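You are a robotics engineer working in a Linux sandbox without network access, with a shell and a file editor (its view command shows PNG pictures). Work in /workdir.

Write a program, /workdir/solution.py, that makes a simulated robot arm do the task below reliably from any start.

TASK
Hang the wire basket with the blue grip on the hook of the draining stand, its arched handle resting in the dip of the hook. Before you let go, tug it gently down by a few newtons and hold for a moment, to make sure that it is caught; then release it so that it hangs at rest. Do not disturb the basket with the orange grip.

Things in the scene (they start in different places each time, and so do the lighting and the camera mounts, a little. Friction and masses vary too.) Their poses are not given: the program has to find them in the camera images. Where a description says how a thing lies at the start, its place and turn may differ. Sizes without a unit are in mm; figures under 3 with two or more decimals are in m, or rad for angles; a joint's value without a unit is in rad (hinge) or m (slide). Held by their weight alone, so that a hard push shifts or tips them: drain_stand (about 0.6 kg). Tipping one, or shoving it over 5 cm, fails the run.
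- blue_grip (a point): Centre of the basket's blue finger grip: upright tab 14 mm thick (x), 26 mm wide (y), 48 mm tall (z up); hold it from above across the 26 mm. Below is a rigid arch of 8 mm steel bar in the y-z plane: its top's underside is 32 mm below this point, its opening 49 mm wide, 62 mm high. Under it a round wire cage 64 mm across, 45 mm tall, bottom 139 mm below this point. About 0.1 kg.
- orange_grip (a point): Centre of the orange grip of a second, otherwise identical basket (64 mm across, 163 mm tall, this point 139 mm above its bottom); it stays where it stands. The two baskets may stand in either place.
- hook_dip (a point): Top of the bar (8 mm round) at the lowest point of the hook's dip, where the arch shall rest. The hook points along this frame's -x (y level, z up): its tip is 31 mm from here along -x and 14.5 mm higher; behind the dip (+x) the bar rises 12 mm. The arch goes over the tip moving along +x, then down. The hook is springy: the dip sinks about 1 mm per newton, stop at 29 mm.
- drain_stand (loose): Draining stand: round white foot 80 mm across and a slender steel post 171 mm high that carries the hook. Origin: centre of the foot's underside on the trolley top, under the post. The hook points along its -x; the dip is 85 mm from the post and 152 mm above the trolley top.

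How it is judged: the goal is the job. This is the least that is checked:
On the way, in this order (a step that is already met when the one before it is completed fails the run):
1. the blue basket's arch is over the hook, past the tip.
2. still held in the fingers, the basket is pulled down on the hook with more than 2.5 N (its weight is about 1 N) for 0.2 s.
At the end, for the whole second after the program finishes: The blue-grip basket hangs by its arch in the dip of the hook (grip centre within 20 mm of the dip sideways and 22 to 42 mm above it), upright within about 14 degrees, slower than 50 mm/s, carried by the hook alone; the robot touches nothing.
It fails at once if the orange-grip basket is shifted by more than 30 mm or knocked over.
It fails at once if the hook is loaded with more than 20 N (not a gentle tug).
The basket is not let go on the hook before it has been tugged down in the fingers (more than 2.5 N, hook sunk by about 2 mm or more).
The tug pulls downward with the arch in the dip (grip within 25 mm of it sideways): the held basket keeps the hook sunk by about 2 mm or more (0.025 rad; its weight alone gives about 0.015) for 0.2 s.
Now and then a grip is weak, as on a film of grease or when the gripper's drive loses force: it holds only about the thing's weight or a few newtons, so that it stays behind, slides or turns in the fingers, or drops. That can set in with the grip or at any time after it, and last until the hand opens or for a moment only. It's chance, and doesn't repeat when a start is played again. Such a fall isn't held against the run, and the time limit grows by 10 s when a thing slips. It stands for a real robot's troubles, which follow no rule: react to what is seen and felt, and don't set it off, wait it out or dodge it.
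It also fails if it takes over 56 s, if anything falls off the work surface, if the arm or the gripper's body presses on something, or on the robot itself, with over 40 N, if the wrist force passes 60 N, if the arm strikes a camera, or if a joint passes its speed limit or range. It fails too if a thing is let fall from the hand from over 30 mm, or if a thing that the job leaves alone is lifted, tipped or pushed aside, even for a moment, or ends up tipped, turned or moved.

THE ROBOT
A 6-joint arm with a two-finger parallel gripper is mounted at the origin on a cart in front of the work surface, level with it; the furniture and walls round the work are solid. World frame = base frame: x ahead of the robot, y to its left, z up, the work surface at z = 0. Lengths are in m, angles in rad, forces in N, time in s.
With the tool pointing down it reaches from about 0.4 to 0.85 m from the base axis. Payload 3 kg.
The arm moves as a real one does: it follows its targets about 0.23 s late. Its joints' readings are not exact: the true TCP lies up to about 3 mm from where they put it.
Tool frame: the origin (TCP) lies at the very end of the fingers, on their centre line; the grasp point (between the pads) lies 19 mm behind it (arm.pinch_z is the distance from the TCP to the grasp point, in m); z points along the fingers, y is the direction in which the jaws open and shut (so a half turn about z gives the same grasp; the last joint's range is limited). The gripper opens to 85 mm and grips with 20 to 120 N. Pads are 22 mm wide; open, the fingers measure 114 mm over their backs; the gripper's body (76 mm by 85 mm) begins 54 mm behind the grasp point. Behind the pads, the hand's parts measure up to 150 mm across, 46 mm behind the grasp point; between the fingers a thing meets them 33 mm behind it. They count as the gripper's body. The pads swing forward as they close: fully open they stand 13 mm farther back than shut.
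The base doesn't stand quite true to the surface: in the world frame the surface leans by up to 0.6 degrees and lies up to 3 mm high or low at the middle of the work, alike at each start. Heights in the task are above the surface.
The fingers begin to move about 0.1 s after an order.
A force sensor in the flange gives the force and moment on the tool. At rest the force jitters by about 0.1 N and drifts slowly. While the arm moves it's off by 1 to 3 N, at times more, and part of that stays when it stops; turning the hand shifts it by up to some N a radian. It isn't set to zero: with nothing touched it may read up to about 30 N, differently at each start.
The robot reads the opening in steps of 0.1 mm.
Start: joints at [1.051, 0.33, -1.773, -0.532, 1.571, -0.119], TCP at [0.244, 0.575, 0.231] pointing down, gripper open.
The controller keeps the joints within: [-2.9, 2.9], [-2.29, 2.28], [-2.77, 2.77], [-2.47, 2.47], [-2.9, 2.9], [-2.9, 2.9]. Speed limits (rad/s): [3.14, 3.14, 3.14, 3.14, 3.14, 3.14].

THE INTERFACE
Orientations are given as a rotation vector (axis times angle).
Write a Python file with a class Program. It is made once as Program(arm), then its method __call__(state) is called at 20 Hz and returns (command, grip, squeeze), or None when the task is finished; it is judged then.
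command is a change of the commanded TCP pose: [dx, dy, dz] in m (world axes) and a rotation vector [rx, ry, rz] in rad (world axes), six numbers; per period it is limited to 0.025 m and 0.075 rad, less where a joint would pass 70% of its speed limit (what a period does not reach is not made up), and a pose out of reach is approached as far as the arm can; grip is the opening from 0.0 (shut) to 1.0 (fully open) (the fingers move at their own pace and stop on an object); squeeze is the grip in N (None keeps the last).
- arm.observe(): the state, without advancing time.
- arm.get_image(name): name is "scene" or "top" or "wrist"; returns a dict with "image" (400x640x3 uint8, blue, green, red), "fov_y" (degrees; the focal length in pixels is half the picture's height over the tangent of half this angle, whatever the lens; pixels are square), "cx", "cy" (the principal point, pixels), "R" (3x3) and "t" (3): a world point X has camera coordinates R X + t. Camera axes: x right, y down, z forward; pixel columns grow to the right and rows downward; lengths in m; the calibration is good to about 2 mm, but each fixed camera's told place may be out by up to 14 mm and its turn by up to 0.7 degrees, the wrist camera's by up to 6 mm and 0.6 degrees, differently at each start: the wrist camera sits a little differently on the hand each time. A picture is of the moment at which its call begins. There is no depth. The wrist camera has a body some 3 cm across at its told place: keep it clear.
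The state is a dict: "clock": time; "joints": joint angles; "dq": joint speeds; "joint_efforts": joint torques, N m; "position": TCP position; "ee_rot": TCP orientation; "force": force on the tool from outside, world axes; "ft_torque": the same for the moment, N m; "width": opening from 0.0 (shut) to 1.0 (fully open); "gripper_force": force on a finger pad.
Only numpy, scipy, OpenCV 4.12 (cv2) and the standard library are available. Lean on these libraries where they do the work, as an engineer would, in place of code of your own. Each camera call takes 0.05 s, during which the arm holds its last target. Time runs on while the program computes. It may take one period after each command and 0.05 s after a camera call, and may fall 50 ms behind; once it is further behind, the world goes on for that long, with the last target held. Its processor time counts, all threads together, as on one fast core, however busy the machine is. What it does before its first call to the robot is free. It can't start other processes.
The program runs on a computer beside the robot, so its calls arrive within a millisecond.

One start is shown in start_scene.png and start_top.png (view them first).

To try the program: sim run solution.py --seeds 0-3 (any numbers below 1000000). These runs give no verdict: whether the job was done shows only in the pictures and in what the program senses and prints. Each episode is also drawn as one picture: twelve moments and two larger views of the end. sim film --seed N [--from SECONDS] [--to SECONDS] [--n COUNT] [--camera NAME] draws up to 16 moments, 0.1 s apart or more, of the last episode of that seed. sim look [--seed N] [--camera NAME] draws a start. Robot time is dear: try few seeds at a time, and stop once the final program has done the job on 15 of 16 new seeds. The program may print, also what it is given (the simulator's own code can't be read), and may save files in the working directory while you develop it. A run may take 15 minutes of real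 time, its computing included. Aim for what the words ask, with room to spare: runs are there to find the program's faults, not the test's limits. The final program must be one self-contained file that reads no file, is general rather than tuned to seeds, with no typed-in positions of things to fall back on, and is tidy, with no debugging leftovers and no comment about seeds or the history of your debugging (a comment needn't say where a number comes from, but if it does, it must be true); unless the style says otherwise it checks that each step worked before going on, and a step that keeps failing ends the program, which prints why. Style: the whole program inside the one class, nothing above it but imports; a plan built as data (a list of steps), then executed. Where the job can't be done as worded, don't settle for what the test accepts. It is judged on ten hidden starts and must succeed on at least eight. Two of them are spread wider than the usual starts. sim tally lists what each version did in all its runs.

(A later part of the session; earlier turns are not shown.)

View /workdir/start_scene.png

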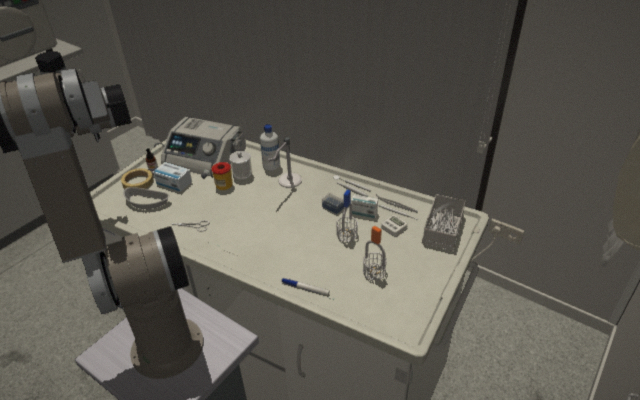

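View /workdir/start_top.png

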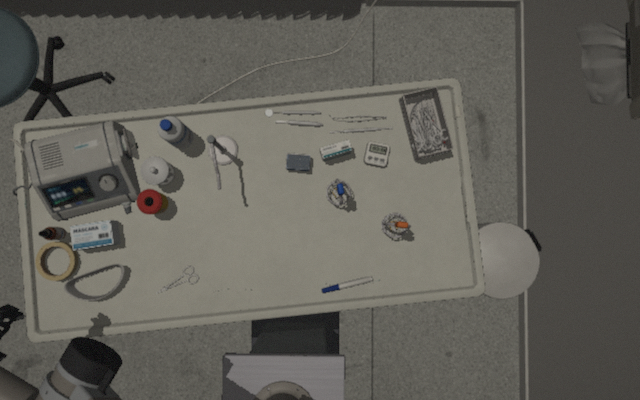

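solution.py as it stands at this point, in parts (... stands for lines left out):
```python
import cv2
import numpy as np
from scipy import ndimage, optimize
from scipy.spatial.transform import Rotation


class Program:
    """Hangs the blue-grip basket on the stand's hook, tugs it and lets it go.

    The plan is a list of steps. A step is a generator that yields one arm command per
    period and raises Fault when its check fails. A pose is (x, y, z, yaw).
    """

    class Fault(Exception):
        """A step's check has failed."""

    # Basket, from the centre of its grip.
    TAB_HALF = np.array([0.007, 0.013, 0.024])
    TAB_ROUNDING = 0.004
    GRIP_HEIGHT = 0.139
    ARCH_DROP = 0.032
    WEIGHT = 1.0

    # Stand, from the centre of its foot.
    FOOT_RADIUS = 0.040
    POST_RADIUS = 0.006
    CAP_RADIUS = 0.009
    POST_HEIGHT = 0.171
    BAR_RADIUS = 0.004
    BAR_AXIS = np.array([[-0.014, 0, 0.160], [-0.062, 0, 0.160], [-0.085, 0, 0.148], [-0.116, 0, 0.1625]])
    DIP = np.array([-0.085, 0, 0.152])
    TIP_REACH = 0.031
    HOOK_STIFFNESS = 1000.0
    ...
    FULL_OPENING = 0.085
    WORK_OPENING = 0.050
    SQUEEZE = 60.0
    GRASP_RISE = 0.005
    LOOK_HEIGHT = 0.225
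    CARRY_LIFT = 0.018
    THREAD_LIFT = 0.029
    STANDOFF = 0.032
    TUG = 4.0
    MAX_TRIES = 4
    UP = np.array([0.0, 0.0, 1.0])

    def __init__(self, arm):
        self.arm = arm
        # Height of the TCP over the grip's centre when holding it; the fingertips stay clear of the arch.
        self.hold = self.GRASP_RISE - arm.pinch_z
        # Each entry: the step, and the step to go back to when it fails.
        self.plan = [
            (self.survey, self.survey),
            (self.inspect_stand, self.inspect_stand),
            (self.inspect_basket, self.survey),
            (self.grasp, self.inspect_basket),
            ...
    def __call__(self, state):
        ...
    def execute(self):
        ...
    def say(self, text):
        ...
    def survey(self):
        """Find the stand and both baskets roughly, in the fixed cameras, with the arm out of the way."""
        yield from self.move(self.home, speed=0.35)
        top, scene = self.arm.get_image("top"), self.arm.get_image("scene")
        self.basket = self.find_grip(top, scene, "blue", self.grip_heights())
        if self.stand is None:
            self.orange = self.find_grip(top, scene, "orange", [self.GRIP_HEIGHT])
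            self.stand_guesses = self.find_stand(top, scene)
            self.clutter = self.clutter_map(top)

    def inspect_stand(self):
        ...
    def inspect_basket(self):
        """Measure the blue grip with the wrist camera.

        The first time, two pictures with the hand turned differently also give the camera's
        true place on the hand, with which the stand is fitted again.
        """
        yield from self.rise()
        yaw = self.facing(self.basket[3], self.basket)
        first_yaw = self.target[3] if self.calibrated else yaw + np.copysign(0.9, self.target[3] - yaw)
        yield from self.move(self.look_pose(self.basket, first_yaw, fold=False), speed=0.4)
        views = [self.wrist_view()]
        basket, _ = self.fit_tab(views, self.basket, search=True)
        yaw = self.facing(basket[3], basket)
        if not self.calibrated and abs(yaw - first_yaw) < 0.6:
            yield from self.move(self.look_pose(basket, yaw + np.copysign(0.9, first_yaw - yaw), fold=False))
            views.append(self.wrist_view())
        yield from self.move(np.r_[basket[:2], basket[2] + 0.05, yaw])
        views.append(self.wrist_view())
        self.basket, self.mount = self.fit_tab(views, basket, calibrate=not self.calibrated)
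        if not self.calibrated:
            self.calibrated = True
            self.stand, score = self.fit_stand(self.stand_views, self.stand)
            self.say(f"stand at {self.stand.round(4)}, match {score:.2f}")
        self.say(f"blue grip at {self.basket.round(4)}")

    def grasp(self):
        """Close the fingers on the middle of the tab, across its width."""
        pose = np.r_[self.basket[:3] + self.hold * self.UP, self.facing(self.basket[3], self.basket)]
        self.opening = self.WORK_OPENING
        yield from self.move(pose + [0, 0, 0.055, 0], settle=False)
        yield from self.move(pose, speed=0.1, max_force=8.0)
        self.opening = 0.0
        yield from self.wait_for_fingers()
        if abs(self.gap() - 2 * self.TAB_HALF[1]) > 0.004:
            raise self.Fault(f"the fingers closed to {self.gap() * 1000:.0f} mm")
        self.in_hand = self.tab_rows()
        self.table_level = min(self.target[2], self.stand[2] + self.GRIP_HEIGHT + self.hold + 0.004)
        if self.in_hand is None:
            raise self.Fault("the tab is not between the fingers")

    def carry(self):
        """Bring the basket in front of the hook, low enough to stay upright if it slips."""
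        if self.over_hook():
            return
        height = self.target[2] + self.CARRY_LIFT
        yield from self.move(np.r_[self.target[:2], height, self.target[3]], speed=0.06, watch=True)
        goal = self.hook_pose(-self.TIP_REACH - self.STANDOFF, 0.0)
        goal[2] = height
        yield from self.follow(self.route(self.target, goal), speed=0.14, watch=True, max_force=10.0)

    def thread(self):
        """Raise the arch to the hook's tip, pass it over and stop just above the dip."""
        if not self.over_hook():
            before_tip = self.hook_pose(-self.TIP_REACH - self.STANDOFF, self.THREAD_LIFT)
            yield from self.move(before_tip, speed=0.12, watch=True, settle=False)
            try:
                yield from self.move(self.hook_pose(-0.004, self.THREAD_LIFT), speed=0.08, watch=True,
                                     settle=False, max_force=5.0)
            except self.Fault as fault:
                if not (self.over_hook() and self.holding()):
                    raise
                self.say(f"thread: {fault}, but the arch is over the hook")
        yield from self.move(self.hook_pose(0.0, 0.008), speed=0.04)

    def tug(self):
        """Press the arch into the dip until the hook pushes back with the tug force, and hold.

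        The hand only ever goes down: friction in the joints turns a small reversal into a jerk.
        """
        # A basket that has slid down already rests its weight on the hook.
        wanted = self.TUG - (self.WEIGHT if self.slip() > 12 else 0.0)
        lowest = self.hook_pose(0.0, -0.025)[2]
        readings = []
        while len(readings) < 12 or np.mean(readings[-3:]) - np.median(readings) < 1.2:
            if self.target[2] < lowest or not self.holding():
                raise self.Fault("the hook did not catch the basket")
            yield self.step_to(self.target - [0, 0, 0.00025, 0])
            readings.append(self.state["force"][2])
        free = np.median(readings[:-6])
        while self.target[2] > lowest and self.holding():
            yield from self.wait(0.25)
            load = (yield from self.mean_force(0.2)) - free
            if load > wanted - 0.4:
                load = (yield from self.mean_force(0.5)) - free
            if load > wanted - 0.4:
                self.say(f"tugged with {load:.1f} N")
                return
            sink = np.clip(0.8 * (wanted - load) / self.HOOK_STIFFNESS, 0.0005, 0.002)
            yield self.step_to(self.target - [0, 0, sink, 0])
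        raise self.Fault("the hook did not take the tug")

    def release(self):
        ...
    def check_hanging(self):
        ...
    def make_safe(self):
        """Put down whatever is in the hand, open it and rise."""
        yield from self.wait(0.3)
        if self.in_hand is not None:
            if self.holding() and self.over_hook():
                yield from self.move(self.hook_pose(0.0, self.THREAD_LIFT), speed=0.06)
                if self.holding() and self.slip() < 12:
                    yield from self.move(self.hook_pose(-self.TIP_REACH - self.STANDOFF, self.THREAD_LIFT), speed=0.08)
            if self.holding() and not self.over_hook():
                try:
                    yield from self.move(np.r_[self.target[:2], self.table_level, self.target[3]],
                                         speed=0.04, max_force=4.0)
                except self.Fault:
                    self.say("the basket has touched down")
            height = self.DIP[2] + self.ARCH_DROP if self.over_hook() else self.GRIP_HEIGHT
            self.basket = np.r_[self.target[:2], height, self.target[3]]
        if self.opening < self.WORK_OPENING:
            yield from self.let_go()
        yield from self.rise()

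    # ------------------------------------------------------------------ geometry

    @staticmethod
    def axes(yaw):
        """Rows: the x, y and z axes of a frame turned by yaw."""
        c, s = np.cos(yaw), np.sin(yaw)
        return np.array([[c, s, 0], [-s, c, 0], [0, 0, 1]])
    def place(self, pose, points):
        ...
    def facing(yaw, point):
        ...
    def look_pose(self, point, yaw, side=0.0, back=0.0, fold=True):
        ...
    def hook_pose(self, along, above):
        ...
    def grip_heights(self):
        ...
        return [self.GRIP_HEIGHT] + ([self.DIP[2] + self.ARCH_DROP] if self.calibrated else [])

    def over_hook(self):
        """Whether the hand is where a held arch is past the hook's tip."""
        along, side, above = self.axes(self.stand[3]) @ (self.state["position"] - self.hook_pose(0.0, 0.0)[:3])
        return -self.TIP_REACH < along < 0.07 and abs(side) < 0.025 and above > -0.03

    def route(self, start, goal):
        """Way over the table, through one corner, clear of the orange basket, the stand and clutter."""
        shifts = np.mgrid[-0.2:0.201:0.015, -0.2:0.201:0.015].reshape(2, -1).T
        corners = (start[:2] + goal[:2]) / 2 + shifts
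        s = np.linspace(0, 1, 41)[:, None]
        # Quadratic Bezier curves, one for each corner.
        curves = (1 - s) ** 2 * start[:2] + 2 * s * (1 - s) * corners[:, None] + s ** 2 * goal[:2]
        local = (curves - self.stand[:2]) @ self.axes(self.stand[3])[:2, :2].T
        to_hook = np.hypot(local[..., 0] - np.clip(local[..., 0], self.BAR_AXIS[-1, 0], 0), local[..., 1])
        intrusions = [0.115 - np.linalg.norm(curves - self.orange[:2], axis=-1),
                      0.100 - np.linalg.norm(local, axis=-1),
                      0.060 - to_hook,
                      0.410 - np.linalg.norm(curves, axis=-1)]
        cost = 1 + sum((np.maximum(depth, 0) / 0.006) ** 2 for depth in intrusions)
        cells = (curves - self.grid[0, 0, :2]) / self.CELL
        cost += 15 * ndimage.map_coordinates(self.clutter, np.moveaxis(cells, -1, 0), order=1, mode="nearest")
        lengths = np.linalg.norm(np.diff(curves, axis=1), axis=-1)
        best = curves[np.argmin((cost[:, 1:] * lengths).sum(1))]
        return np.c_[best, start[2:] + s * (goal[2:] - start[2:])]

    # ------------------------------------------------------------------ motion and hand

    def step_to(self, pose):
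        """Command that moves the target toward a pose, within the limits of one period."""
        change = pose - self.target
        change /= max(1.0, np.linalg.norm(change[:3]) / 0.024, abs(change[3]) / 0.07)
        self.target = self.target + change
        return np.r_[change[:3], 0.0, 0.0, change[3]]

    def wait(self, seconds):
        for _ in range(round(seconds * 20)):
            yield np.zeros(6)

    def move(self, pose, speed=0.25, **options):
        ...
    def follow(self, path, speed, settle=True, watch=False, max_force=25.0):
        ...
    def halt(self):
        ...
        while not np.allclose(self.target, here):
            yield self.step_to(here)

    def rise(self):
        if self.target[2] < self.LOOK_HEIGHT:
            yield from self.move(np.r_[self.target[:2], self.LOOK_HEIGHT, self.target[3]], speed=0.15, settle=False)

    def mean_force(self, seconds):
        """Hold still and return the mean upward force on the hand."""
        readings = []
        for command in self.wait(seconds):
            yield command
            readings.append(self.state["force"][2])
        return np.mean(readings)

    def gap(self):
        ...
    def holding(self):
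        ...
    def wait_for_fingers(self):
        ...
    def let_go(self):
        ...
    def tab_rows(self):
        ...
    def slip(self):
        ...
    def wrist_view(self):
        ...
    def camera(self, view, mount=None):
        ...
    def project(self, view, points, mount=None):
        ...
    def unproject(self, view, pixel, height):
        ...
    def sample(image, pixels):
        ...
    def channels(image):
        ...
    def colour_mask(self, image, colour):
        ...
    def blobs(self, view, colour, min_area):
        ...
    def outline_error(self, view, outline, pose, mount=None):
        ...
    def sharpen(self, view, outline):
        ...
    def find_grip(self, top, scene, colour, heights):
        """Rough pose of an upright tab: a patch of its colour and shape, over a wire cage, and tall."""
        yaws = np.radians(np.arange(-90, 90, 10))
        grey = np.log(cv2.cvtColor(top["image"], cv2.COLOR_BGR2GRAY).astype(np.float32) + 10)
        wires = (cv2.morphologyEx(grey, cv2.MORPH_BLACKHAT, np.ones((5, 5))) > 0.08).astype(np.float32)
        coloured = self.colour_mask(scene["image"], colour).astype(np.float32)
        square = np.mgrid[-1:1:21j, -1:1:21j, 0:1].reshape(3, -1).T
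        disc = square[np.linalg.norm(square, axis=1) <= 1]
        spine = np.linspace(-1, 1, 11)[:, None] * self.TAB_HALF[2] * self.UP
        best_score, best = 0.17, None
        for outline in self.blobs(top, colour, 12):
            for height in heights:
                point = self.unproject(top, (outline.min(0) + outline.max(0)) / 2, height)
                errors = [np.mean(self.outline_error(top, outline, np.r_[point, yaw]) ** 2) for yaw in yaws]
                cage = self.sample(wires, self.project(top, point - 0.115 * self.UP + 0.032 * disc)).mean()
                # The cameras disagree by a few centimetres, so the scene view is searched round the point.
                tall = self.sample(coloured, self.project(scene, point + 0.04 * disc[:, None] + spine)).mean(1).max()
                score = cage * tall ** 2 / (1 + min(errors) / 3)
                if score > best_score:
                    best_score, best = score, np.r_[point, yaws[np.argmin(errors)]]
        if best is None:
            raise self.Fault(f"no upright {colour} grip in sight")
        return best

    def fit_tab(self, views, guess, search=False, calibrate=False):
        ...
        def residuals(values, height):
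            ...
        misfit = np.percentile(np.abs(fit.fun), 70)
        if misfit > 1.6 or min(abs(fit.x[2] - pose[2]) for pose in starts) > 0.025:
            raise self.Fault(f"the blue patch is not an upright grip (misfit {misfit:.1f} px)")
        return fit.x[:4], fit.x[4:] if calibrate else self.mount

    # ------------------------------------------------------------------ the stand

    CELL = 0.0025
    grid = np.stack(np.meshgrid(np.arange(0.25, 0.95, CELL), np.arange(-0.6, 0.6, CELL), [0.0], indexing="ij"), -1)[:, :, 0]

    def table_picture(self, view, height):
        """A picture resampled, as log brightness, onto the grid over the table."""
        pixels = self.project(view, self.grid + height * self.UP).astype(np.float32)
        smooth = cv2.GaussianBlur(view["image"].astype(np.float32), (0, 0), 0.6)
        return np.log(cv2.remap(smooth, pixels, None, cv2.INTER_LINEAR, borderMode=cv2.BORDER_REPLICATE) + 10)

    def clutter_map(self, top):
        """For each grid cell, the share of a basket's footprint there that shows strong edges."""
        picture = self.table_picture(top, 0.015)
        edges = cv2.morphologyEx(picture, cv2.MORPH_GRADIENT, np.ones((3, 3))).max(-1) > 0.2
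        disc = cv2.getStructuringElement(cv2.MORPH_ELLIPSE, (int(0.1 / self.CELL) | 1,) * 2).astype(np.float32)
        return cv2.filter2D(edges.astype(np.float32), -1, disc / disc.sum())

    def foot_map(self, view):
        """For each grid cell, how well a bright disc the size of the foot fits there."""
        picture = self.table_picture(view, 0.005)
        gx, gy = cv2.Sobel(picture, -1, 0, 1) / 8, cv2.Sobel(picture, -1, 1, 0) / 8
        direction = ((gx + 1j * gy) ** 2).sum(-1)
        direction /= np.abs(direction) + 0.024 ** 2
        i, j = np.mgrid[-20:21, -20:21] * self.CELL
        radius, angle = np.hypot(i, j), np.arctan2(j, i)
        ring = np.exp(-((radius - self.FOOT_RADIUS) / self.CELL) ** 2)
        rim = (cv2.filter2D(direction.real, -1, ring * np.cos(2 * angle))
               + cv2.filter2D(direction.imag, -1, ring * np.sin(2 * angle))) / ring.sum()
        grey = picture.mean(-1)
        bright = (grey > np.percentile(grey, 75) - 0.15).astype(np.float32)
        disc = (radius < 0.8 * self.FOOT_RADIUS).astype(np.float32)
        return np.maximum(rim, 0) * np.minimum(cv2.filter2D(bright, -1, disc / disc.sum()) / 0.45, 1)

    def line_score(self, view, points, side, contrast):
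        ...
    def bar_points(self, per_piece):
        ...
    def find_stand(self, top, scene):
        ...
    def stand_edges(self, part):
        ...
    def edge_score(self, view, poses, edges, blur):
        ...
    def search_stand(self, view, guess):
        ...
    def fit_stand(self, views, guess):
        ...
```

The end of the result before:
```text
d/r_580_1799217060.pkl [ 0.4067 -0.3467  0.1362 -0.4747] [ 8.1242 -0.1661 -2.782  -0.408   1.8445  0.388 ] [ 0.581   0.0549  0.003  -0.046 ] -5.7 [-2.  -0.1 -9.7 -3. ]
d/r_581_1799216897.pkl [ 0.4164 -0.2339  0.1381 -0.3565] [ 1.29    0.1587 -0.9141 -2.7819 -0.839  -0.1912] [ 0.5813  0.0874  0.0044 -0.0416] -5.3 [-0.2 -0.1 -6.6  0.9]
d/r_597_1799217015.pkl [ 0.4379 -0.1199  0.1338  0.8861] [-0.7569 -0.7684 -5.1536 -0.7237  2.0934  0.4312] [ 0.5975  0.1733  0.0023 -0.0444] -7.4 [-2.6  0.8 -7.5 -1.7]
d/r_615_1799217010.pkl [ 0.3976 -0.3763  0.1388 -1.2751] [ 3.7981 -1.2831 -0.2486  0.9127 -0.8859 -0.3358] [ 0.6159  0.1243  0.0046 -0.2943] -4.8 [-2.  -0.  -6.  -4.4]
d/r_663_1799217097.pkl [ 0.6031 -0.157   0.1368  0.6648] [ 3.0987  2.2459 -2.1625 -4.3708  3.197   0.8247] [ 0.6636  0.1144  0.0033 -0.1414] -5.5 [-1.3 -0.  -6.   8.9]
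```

```bash
cd /workdir; cat > c8.py <<'E'
import numpy as np,cv2,pickle,glob,time,types
from scipy import optimize
from scipy.spatial.transform import Rotation as Ro
from solution import Program
np.set_printoptions(precision=2,suppress=True,linewidth=170)
P=Program(types.SimpleNamespace(pinch_z=.0187));D=[]
for f in sorted(glob.glob('d/r_*')):
    L,V,M,S,stand,mount=pickle.load(open(f,'rb'));P.mount=mount
    t0=[t for t,m in M if m=='inspect_stand: done'][0];t1=[t for t,m in M if m=='inspect_basket: done'][0]
    vs=[dict(v,image=im) for t,im,v in V if t0<t<=t1];b=np.array([m for t,m in M if m.startswith('blue')][0][14:-1].split(),float)
    D.append((vs,b,stand[2]))
    print('gap',[s['width']*85 for s,g in L if s['clock']>12][0])
for i,B,z in((0,(.556,-.277,.139,.34),.0025),(1,(.43,-.055,.136,-.8),0)):
    V=pickle.load(open(f'd/w_{i}.pkl','rb'))[0][3:]
    for v in V:v['hand']=Ro.from_rotvec(v['st']['ee_rot']).as_matrix()
    D.append((V,np.array(B),z))
O=[[P.sharpen(v,min(P.blobs(v,'blue',450),key=lambda o:np.linalg.norm(o.mean(0)-P.project(v,b[:3]))))[::3] for v in vs] for vs,b,_ in D]
def res(x):
    P.TAB_HALF=x[:3];P.TAB_ROUNDING=x[3];r=[]
    for (vs,b,_),ol,y in zip(D,O,x[4:].reshape(-1,10)):
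        r+=[P.outline_error(v,o,y[:4],y[4:]) for v,o in zip(vs,ol)]+[y[4:]/[.01,.01,.0001,.01,.01,.01]]
    return np.concatenate(r)
r=optimize.least_squares(res,np.r_[.007,.013,.024,.004,np.concatenate([np.r_[b,np.zeros(6)] for _,b,_ in D])],x_scale='jac',max_nfev=15)
print(r.x[:4]*1000,r.fun.std());Y=r.x[4:].reshape(-1,10);print(Y*1000,(Y[:,2]-.139-[d[2] for d in D])*1000)
E
python3 c8.py
```

```text
gap 25.671194379391096
gap 25.153629976580792
gap 25.153629976580792
gap 25.153629976580792
gap 25.153629976580792
[ 6.58 12.69 24.09  3.93] 0.290165061454458
[[  406.29  -346.68   138.34  -474.83     5.78     0.5      0.      -0.46     4.99     1.74]
 [  416.61  -234.25   142.44  -351.35    -0.8      0.52    -0.      -4.85    -0.48    -0.11]
 [  437.99  -119.6    133.87   875.28    -2.48    -0.45    -0.      -1.33     3.83     1.01]
 [  397.57  -376.54   143.47 -1283.75     2.04    -1.44    -0.       0.83    -2.37    -0.8 ]
 [  603.14  -157.06   139.8    658.7      0.09     2.99    -0.      -9.43     5.85     1.89]
 [  556.29  -277.01   142.8    328.6      2.87    -2.24     0.      -5.52    -6.37    -2.47]
 [  429.81   -55.4    139.92  -820.46     1.62     4.7     -0.      -6.97     0.57     0.78]] [-0.46  0.27 -2.05  0.54 -0.19  1.3   0.92]
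```

```bash
cd /workdir; python3 - <<'E'
s=open('solution.py').read()
s=s.replace('''    TAB_HALF = np.array([0.007, 0.013, 0.024])
''','''    TAB_WIDTH = 0.026
    TAB_HALF = np.array([0.0066, 0.0127, 0.024])  # half sizes of its outline, as measured in wrist pictures
''').replace('2 * self.TAB_HALF[1]) >','self.TAB_WIDTH) >')
open('solution.py','w').write(s)
E
mkdir -p old; mv d/r_* old/; cat > tugx.py <<'E'
B2=Program
class Program(B2):
    def tug(s):
        free=yield from s.mean_force(.3);f0=s.state['force'].copy();z0=s.hook_pose(0,0)[2]
        yield from s.move(s.hook_pose(0,.002),speed=.02)
        for k in range(12):
            yield s.step_to(s.target-[0,0,.001,0]);yield from s.wait(.3)
            f=(yield from s.mean_force(.2))-free
            v=s.wrist_view()
            ed=s.stand_edges('upright');cap=[e[20:44] for e in ed]
            g=np.mgrid[-.012:.0121:.0002,-.004:.0041:.0002].reshape(2,-1).T
            sc=s.edge_score(v,s.stand+np.c_[g,0*g],cap,.8)
            print(f"depth {(z0-s.state['position'][2])*1e3:.1f} Fz {f:.2f} Fxy {(s.state['force']-f0)[:2].round(1)} cap {(g[sc.argmax()]*1e3).round(1)} rows {s.tab_rows()-s.in_hand} tcp {((s.state['position']-s.target[:3])[:2]*1e3).round(1)}")
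            if f>7:break
E
cat solution.py tail.py tugx.py > dev.py; sim run dev.py --seeds 4-6
```

```text
seed 4: stopped at 30.79 s: the program stopped with an error, or used up its computing time (30.79 s, 0.19 s of it while the program computed)
  peaks (forces smoothed over 0.04 s; joint_speed as a share of its limit): {'wrist_N': 11.34, 'joint_speed': 0.42}
  printed:
    Traceback (most recent call last):
      File "/workdir/dev.py", line 700, in __call__
        pickle.dump((s.L,s.V,s.msgs,s.slips,s.stand,s.mount),open(n,'wb'))
        ~~~~~~~~~~~^^^^^^^^^^^^^^^^^^^^^^^^^^^^^^^^^^^^^^^^^^^^^^^^^^^^^^^
    OSError: [Errno 27] File too large
      0.5 s  survey: done
      3.3 s  inspect_stand: done
      6.2 s  stand at [ 0.7033  0.1006 -0.0035 -0.0358], match 0.58
      6.2 s  blue grip at [ 0.5692 -0.246   0.135  -0.684 ]
      6.2 s  inspect_basket: done
      7.8 s  grasp: done
     10.4 s  carry: bumped into something
     11.1 s  the basket has touched down
     13.5 s  blue grip at [ 0.5966 -0.0722  0.1334 -0.1133]
     13.5 s  inspect_basket: done
     15.1 s  grasp: done
     17.9 s  carry: done
     20.2 s  thread: done
    depth -1.6 Fz 0.25 Fxy [-1.   0.6] cap [ 1.  -0.2] rows [ 0 -1] tcp [0.1 0.2]
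    depth -0.6 Fz 0.27 Fxy [0.  0.5] cap [ 0.8 -0.2] rows [ 0 -1] tcp [0.1 0.2]
    depth 0.4 Fz -0.11 Fxy [0.  0.3] cap [ 0.8 -0.2] rows [ 0 -1] tcp [0.1 0.2]
    depth 1.4 Fz 0.14 Fxy [-0.3 -0.3] cap [ 1.  -0.2] rows [ 0 -1] tcp [0.1 0.2]
    depth 2.4 Fz 0.44 Fxy [-0.9 -0.4] cap [ 1.  -0.2] rows [ 0 -1] tcp [0.1 0.2]
    depth 3.4 Fz 1.20 Fxy [-0.7  0. ] cap [ 1.  -0.2] rows [ 0 -1] tcp [0.1 0.2]
    depth 4.4 Fz 1.99 Fxy [-1.2 -0.1] cap [ 1.  -0.2] rows [ 0 -1] tcp [0.1 0.2]
    depth 5.3 Fz 3.14 Fxy [-0.7  0.3] cap [ 1.  -0.2] rows [ 0 -1] tcp [0.1 0.2]
    depth 6.4 Fz 4.11 Fxy [-1.9  0.7] cap [ 0.8 -0.2] rows [ 0 -1] tcp [0.1 0.2]
    depth 7.3 Fz 5.85 Fxy [-1.3  0.1] cap [ 0.8 -0.2] rows [ 0 -1] tcp [0.1 0.2]
    depth 8.4 Fz 6.26 Fxy [-1.9 -0.5] cap [ 0.8 -0.2] rows [ 0 -1] tcp [0.1 0.2]
    depth 9.3 Fz 7.13 Fxy [-2.3 -1. ] cap [ 0.8 -0.2] rows [ 0 -1] tcp [0.1 0.2]
     28.8 s  tug: done
     30.5 s  release: done
     30.7 s  grip hangs [ 0.5 -0.2 -3.1] mm from its place
     30.7 s  check_hanging: done
    d/r_703_1799217587.pkl mount [ 0.0002  0.0006 -0.0007 -0.0004  0.001   0.0003] maxslip 1
seed 5: ran (25.67 s, 0.27 s of it while the program computed)
  peaks (forces smoothed over 0.04 s; joint_speed as a share of its limit): {'wrist_N': 4.98, 'joint_speed': 0.43}
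  printed:
      0.5 s  survey: done
      3.1 s  inspect_stand: done
      6.0 s  stand at [ 0.5958  0.1734 -0.0025 -0.0438], match 0.61
      6.0 s  blue grip at [ 0.4377 -0.1196  0.1335  0.8697]
      6.0 s  inspect_basket: done
      7.7 s  grasp: done
     11.5 s  carry: done
     13.8 s  thread: done
    depth -1.6 Fz 0.42 Fxy [-1.2  0.4] cap [0.6 0.4] rows [0 0] tcp [ 0.  -0.1]
    depth -0.6 Fz 0.22 Fxy [-0.6  0.6] cap [0.6 0.4] rows [0 0] tcp [ 0.  -0.1]
    depth 0.4 Fz -0.40 Fxy [ 0.1 -0.1] cap [0.6 0.4] rows [0 0] tcp [ 0.  -0.1]
    depth 1.4 Fz 0.42 Fxy [-0.6 -0.1] cap [0.6 0.4] rows [0 0] tcp [ 0.  -0.1]
    depth 2.4 Fz -0.60 Fxy [-0.5  0.1] cap [0.6 0.4] rows [0 0] tcp [ 0.  -0.1]
    depth 3.4 Fz -0.04 Fxy [-0.6  0.4] cap [0.6 0.2] rows [0 0] tcp [ 0.  -0.1]
    depth 4.4 Fz 0.83 Fxy [-0.7 -0. ] cap [0.6 0.2] rows [0 0] tcp [ 0.1 -0.1]
    depth 5.4 Fz 2.16 Fxy [-0.2  0.1] cap [0.6 0.2] rows [0 0] tcp [ 0.1 -0.1]
    depth 6.4 Fz 3.01 Fxy [-1.2 -0.1] cap [0.6 0.2] rows [0 0] tcp [ 0.1 -0.1]
    depth 7.4 Fz 4.30 Fxy [-1.4 -0.2] cap [0.6 0.2] rows [0 0] tcp [ 0.1 -0.1]
    depth 8.4 Fz 5.17 Fxy [-1.3  0.2] cap [0.6 0.2] rows [0 0] tcp [ 0.1 -0.1]
    depth 9.4 Fz 5.76 Fxy [-1.4  0.3] cap [0.6 0.4] rows [0 0] tcp [ 0.1 -0.1]
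     22.4 s  tug: done
     24.1 s  release: done
     24.3 s  grip hangs [-0.   0.1 -4. ] mm from its place
     24.3 s  check_hanging: done
    d/r_595_1799217513.pkl mount [-0.0023 -0.0009 -0.0002 -0.0005  0.0019  0.0004] maxslip 1
seed 6: stopped at 27.28 s: the program stopped with an error, or used up its computing time (27.28 s, 0.33 s of it while the program computed)
  peaks (forces smoothed over 0.04 s; joint_speed as a share of its limit): {'wrist_N': 6.32, 'joint_speed': 0.57}
  printed:
    Traceback (most recent call last):
      File "/workdir/dev.py", line 700, in __call__
        pickle.dump((s.L,s.V,s.msgs,s.slips,s.stand,s.mount),open(n,'wb'))
        ~~~~~~~~~~~^^^^^^^^^^^^^^^^^^^^^^^^^^^^^^^^^^^^^^^^^^^^^^^^^^^^^^^
    OSError: [Errno 27] File too large
      0.5 s  survey: done
      3.4 s  inspect_stand: done
      7.7 s  stand at [ 0.6143  0.1248  0.0035 -0.2923], match 0.60
      7.7 s  blue grip at [ 0.3976 -0.3765  0.1425 -1.2748]
      7.7 s  inspect_basket: done
      9.3 s  grasp: done
     14.4 s  carry: done
     16.7 s  thread: done
    depth -1.6 Fz -0.21 Fxy [-0.4  0.6] cap [ 0.6 -0.2] rows [0 0] tcp [0.  0.2]
    depth -0.6 Fz 0.20 Fxy [-0.2  0.3] cap [ 0.6 -0.2] rows [0 0] tcp [0.  0.2]
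    depth 0.4 Fz 0.27 Fxy [0.5 0.8] cap [ 0.6 -0.2] rows [0 0] tcp [0.  0.3]
    depth 1.4 Fz 1.09 Fxy [-0.  1.] cap [ 0.6 -0.2] rows [0 0] tcp [0.  0.2]
    depth 2.4 Fz 1.19 Fxy [-0.4  0.4] cap [ 0.6 -0.4] rows [0 0] tcp [0.1 0.2]
    depth 3.4 Fz 1.62 Fxy [-0.3 -0. ] cap [ 0.6 -0.2] rows [0 0] tcp [0.1 0.3]
    depth 4.4 Fz 2.61 Fxy [-0.7  0.3] cap [ 0.6 -0.2] rows [0 0] tcp [0.1 0.3]
    depth 5.4 Fz 2.91 Fxy [-1.9  0.6] cap [ 0.8 -0.2] rows [0 0] tcp [0.1 0.3]
    depth 6.4 Fz 4.43 Fxy [-1.7 -0.1] cap [0.8 0. ] rows [0 0] tcp [0.1 0.3]
    depth 7.4 Fz 5.31 Fxy [-1.6  0.1] cap [0.8 0. ] rows [0 0] tcp [0.1 0.3]
    depth 8.3 Fz 6.12 Fxy [-1.6 -0.1] cap [0.8 0. ] rows [0 0] tcp [0.1 0.3]
    depth 9.3 Fz 7.88 Fxy [-2.1 -0.1] cap [ 0.6 -0.2] rows [0 0] tcp [0.1 0.3]
     25.3 s  tug: done
     27.0 s  release: done
     27.2 s  grip hangs [ 0.2 -0.3 -3. ] mm from its place
     27.2 s  check_hanging: done
    d/r_614_1799217548.pkl mount [ 0.0019 -0.0011  0.0008  0.0001 -0.0006 -0.0002] maxslip 0
seed 4 drawn, picture: /workdir/pics/film_25_4.png
seed 5 drawn, picture: /workdir/pics/film_25_5.png
seed 6 drawn, picture: /workdir/pics/film_25_6.png
3 run
```

```bash
cd /workdir; rm -f d/r_*; sim film --seed 4 --from 8.6 --to 11.2 --n 9 --camera wrist;  sim film --seed 4 --from 8.6 --to 11.2 --n 9 --camera scene
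```

```text
picture: /workdir/pics/part_0_4.png
picture: /workdir/pics/part_1_4.png
```

View /workdir/pics/part_0_4.png

View /workdir/pics/part_1_4.png

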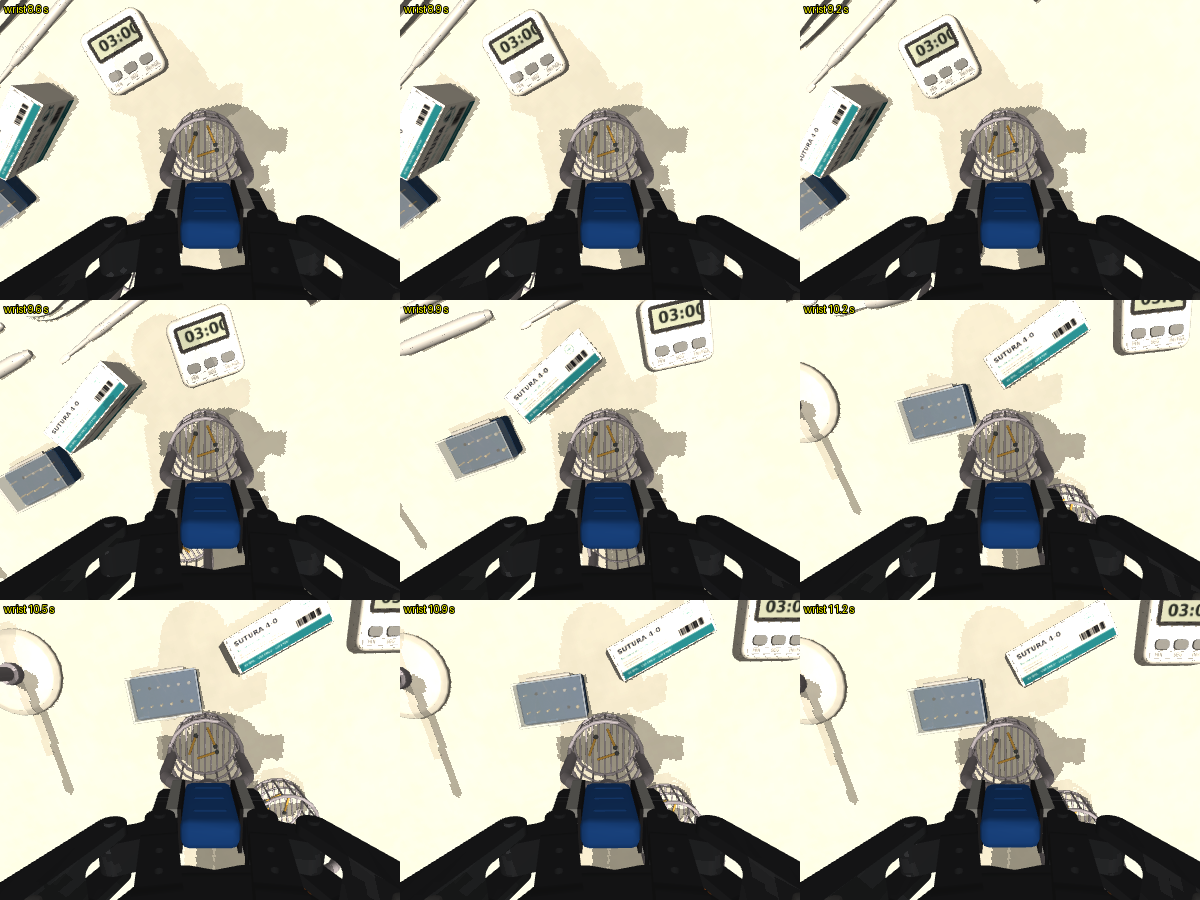

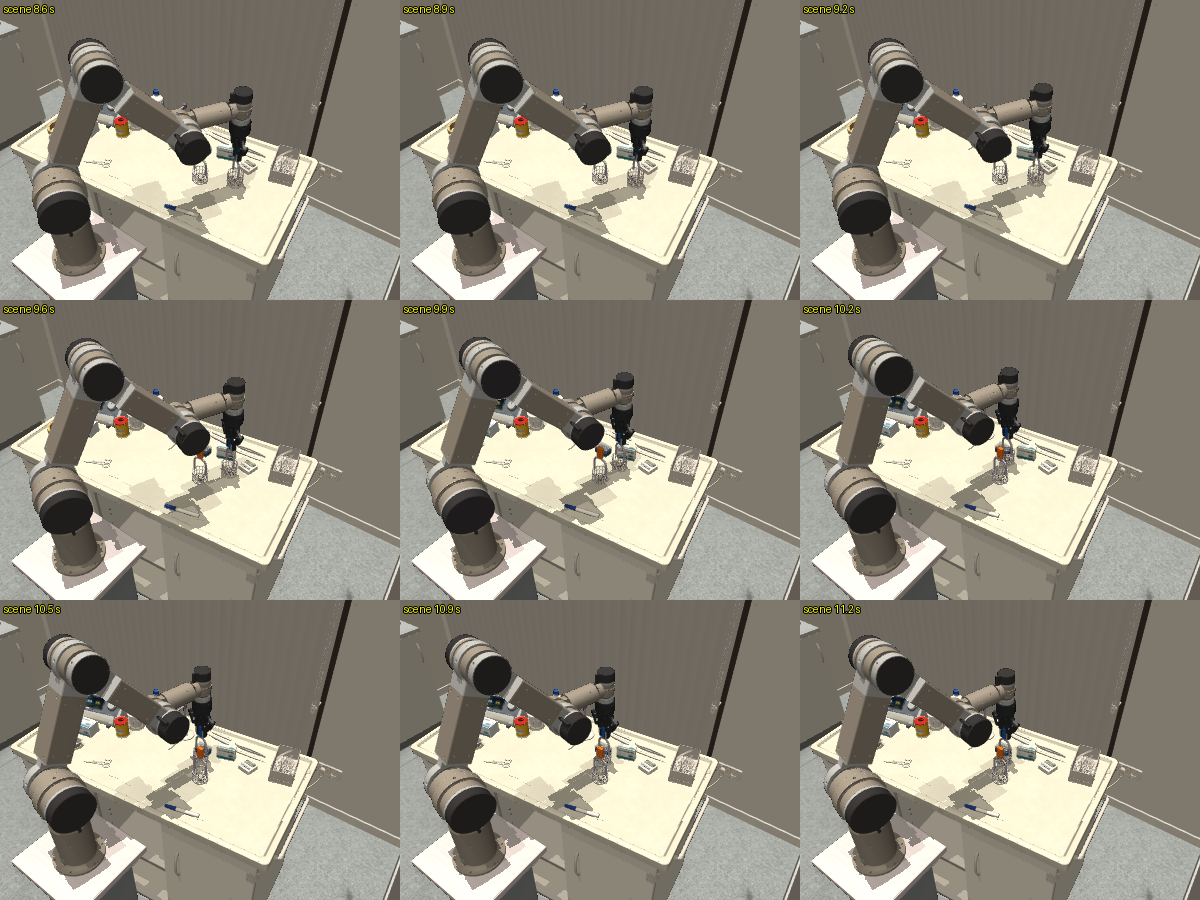

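```bash
cd /workdir; cat > ed.py <<'E'
s=open('solution.py').read()
def rep(a,b):
    global s
    assert s.count(a)==1,a
    s=s.replace(a,b)
def between(a,b,t):
    global s
    i=s.index(a);j=s.index(b,i);s=s[:i]+t+s[j:]
rep('from scipy import ndimage, optimize\n','from scipy import ndimage, optimize, sparse\n')
between('    def route(','    # ------------------------------------------------------------------ motion','''    def route(self, start, goal):
        """Cheapest way over the table, as points (x, y), and its least distance from clutter."""
        spots = self.grid[::4, ::4, :2]
        shift = -self.top_error / self.CELL
        to_clutter = ndimage.shift(self.clearance, shift, order=1, mode="nearest")[::4, ::4]
        local = (spots - self.stand[:2]) @ self.axes(self.stand[3])[:2, :2].T
        to_hook = np.hypot(local[..., 0] - np.clip(local[..., 0], self.BAR_AXIS[-1, 0], 0), local[..., 1])
        intrusions = [0.110 - np.linalg.norm(spots - self.orange[:2] + self.top_error, axis=-1),
                      0.105 - np.linalg.norm(local, axis=-1),
                      0.065 - to_hook,
                      0.405 - np.linalg.norm(spots, axis=-1),
                      np.minimum(0.075 - to_clutter, 0.03)]
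        cost = (1 + sum((np.maximum(depth, 0) / 0.007) ** 2 for depth in intrusions)).ravel()
        cells = np.arange(cost.size).reshape(spots.shape[:2])
        links = [(cells[1:-1, 1:-1].ravel(), np.roll(cells, step, (0, 1))[1:-1, 1:-1].ravel(), np.hypot(*step))
                 for step in ((0, 1), (1, 0), (1, 1), (1, -1))]
        graph = sum(sparse.csr_array(((cost[a] + cost[b]) * length, (a, b)), shape=(cost.size,) * 2)
                    for a, b, length in links)
        first, last = (np.linalg.norm(spots - end, axis=-1).argmin() for end in (start, goal))
        _, following = sparse.csgraph.dijkstra(graph, directed=False, indices=last, return_predecessors=True)
        way = [first]
        while way[-1] != last:
            way.append(following[way[-1]])
        points = np.vstack([start, spots.reshape(-1, 2)[way[1:-1]], goal])
        points[1:-1] = ndimage.gaussian_filter1d(points, 1.5, axis=0, mode="nearest")[1:-1]
        return points, to_clutter.ravel()[way].min()

''')
between('    def clutter_map(','    def foot_map(','''    def clearance_map(self, top):
        """For each grid cell, the distance to the nearest bulky thing other than a basket."""
        def disc(diameter):
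            return cv2.getStructuringElement(cv2.MORPH_ELLIPSE, (int(diameter / self.CELL) | 1,) * 2)

        picture = self.table_picture(top, 0.02)
        table = cv2.medianBlur((picture * 40).astype(np.uint8), 101) / 40
        marked = (np.abs(picture - table).max(-1) > 0.12).astype(np.uint8)
        for grip in (self.basket, self.orange):
            marked[np.linalg.norm(self.grid[..., :2] - grip[:2], axis=-1) < 0.05] = 0
        # Closing fills in pale things; opening removes thin shadows.
        solid = cv2.morphologyEx(marked, cv2.MORPH_CLOSE, disc(0.014))
        solid = cv2.morphologyEx(solid, cv2.MORPH_OPEN, disc(0.028))
        return ndimage.distance_transform_edt(solid == 0) * self.CELL

''')
rep('self.clutter = self.clutter_map(top)','self.clearance = self.clearance_map(top)')
rep('''        self.basket, self.mount = self.fit_tab(views, basket, calibrate=not self.calibrated)
        if not self.calibrated:
            self.calibrated = True
''','''        basket, self.mount = self.fit_tab(views, basket, calibrate=not self.calibrated)
        if not self.calibrated:
            self.calibrated = True
            self.top_error = self.basket[:2] - basket[:2]
''')
rep('''            self.say(f"stand at {self.stand.round(4)}, match {score:.2f}")
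        self.say(f"blue grip at {self.basket.round(4)}")''','''            self.say(f"stand at {self.stand.round(3)}, match {score:.2f}")
        self.basket = basket
        self.say(f"blue grip at {self.basket.round(3)}")''')
between('    def carry(','    def thread(','''    def carry(self):
        """Bring the basket in front of the hook: low, so that it stays upright if it slips, unless the way is tight."""
        if self.over_hook():
            return
        goal = self.hook_pose(-self.TIP_REACH - self.STANDOFF, self.THREAD_LIFT)
        points, room = self.route(self.target[:2], goal[:2])
        height = self.target[2] + self.CARRY_LIFT if room > self.CAGE_RADIUS + 0.018 else goal[2]
        yield from self.move(np.r_[self.target[:2], height, self.target[3]], speed=0.07, watch=True)
        path = np.c_[points, np.full(len(points), height), np.linspace(self.target[3], goal[3], len(points))]
        yield from self.follow(path, speed=0.13, watch=True, max_force=10.0)

''')
rep('    WEIGHT = 1.0\n','    CAGE_RADIUS = 0.032\n    WEIGHT = 1.0\n')
rep('0.115 * self.UP + 0.032 * disc','0.115 * self.UP + self.CAGE_RADIUS * disc')
rep('TUG = 4.0','TUG = 4.6')
between('        readings = []\n        while len(readings)','        while self.target[2] > lowest and','''        free = yield from self.feel_down(lowest, speed=0.005, force=1.2)
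''')
rep('''    def mean_force(''','''    def feel_down(self, lowest, speed, force):
        """Creep down until the hand is pushed up by a force or gets to a height; return the unloaded reading."""
        readings = []
        while len(readings) < 4 or (self.target[2] > lowest and np.mean(readings[-3:]) - np.median(readings) < force):
            yield self.step_to(self.target - [0, 0, speed / 20, 0])
            readings.append(self.state["force"][2])
        return np.median(readings[:max(len(readings) - 6, 4)])

    def mean_force(''')
between('                try:\n                    yield from self.move(np.r_[self.target[:2], self.table_level','            height = self.DIP[2]','''                yield from self.set_down()
''')
rep('''    # ------------------------------------------------------------------ geometry''','''    def set_down(self):
        """Lower the held basket to the table, allowing for how far it has slid in the fingers."""
        rows = self.tab_rows()
        slid = 0.035 if rows is None else max(np.mean(self.in_hand - rows), 0) / self.ROWS_PER_METRE
        level = self.table_level + slid
        if self.target[2] > level + 0.006:
            yield from self.move(np.r_[self.target[:2], level + 0.006, self.target[3]], speed=0.06)
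        yield from self.feel_down(level - 0.002, speed=0.008, force=2.0)

    # ------------------------------------------------------------------ geometry''')
rep('    MAX_TRIES = 4\n','    ROWS_PER_METRE = 1250.0  # wrist picture rows that the tab moves by as it slides in the fingers\n    MAX_TRIES = 4\n')
rep('''        self.table_level = min(self.target[2], self.stand[2] + self.GRIP_HEIGHT + self.hold + 0.004)
''','''        self.table_level = self.stand[2] + self.GRIP_HEIGHT + self.hold if self.over_hook() else self.target[2]
''')
between('    CELL = 0.0025','    def table_picture','')
rep('''    UP = np.array([0.0, 0.0, 1.0])
''','''    UP = np.array([0.0, 0.0, 1.0])

    # Grid over the part of the table that the arm can reach.
    CELL = 0.0025
    grid = np.moveaxis(np.mgrid[0.25:0.95:CELL, -0.6:0.6:CELL, 0:1][..., 0], 0, -1)
''')
open('solution.py','w').write(s)
E
python3 ed.py; cat > c9.py <<'E'
import numpy as np,cv2,pickle,glob,time,types
from solution import Program
np.set_printoptions(precision=3,suppress=True,linewidth=150)
o=[]
for i,f in enumerate(sorted(glob.glob('d/start*'))):
    d=pickle.load(open(f,'rb'));P=Program(types.SimpleNamespace(pinch_z=.0187))
    P.basket=P.find_grip(d['top'],d['scene'],'blue',[.139]);P.orange=P.find_grip(d['top'],d['scene'],'orange',[.139])
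    P.stand=P.find_stand(d['top'],d['scene'])[0];t=time.time();P.clearance=P.clearance_map(d['top']);P.top_error=np.zeros(2)
    t1=time.time();pts,room=P.route(P.basket[:2],P.hook_pose(-.063,0)[:2])
    print(i,round(room,3),np.linalg.norm(pts-P.orange[:2],axis=1).min().round(3),np.linalg.norm(pts,axis=1).min().round(3),round(t1-t,2),round(time.time()-t1,2))
    im=np.clip((np.exp(P.table_picture(d['top'],.02))-10)*1.3,0,255).astype('u1');im[P.clearance==0,2]=255
    for p in pts:cv2.circle(im,tuple(((p-P.grid[0,0,:2])/P.CELL).astype(int)[::-1]),13,(0,150,0),1)
    o.append(im[::-1,::-1][40:])
cv2.imwrite('m.png',np.vstack([np.hstack(o[i:i+3]) for i in range(0,12,3)]))
E
python3 c9.py
```

View /workdir/m.png

```text
0 0.096 0.178 0.422 0.09 0.04
1 0.103 0.112 0.437 0.07 0.02
2 0.107 0.101 0.409 0.07 0.02
3 0.055 0.145 0.41 0.09 0.02
4 0.078 0.108 0.404 0.09 0.02
5 0.118 0.226 0.41 0.08 0.02
6 0.058 0.112 0.419 0.07 0.02
7 0.065 0.132 0.48 0.09 0.02
8 0.114 0.128 0.41 0.07 0.02
9 0.102 0.256 0.496 0.08 0.01
10 0.079 0.103 0.4 0.09 0.02
11 0.032 0.091 0.492 0.09 0.02
```

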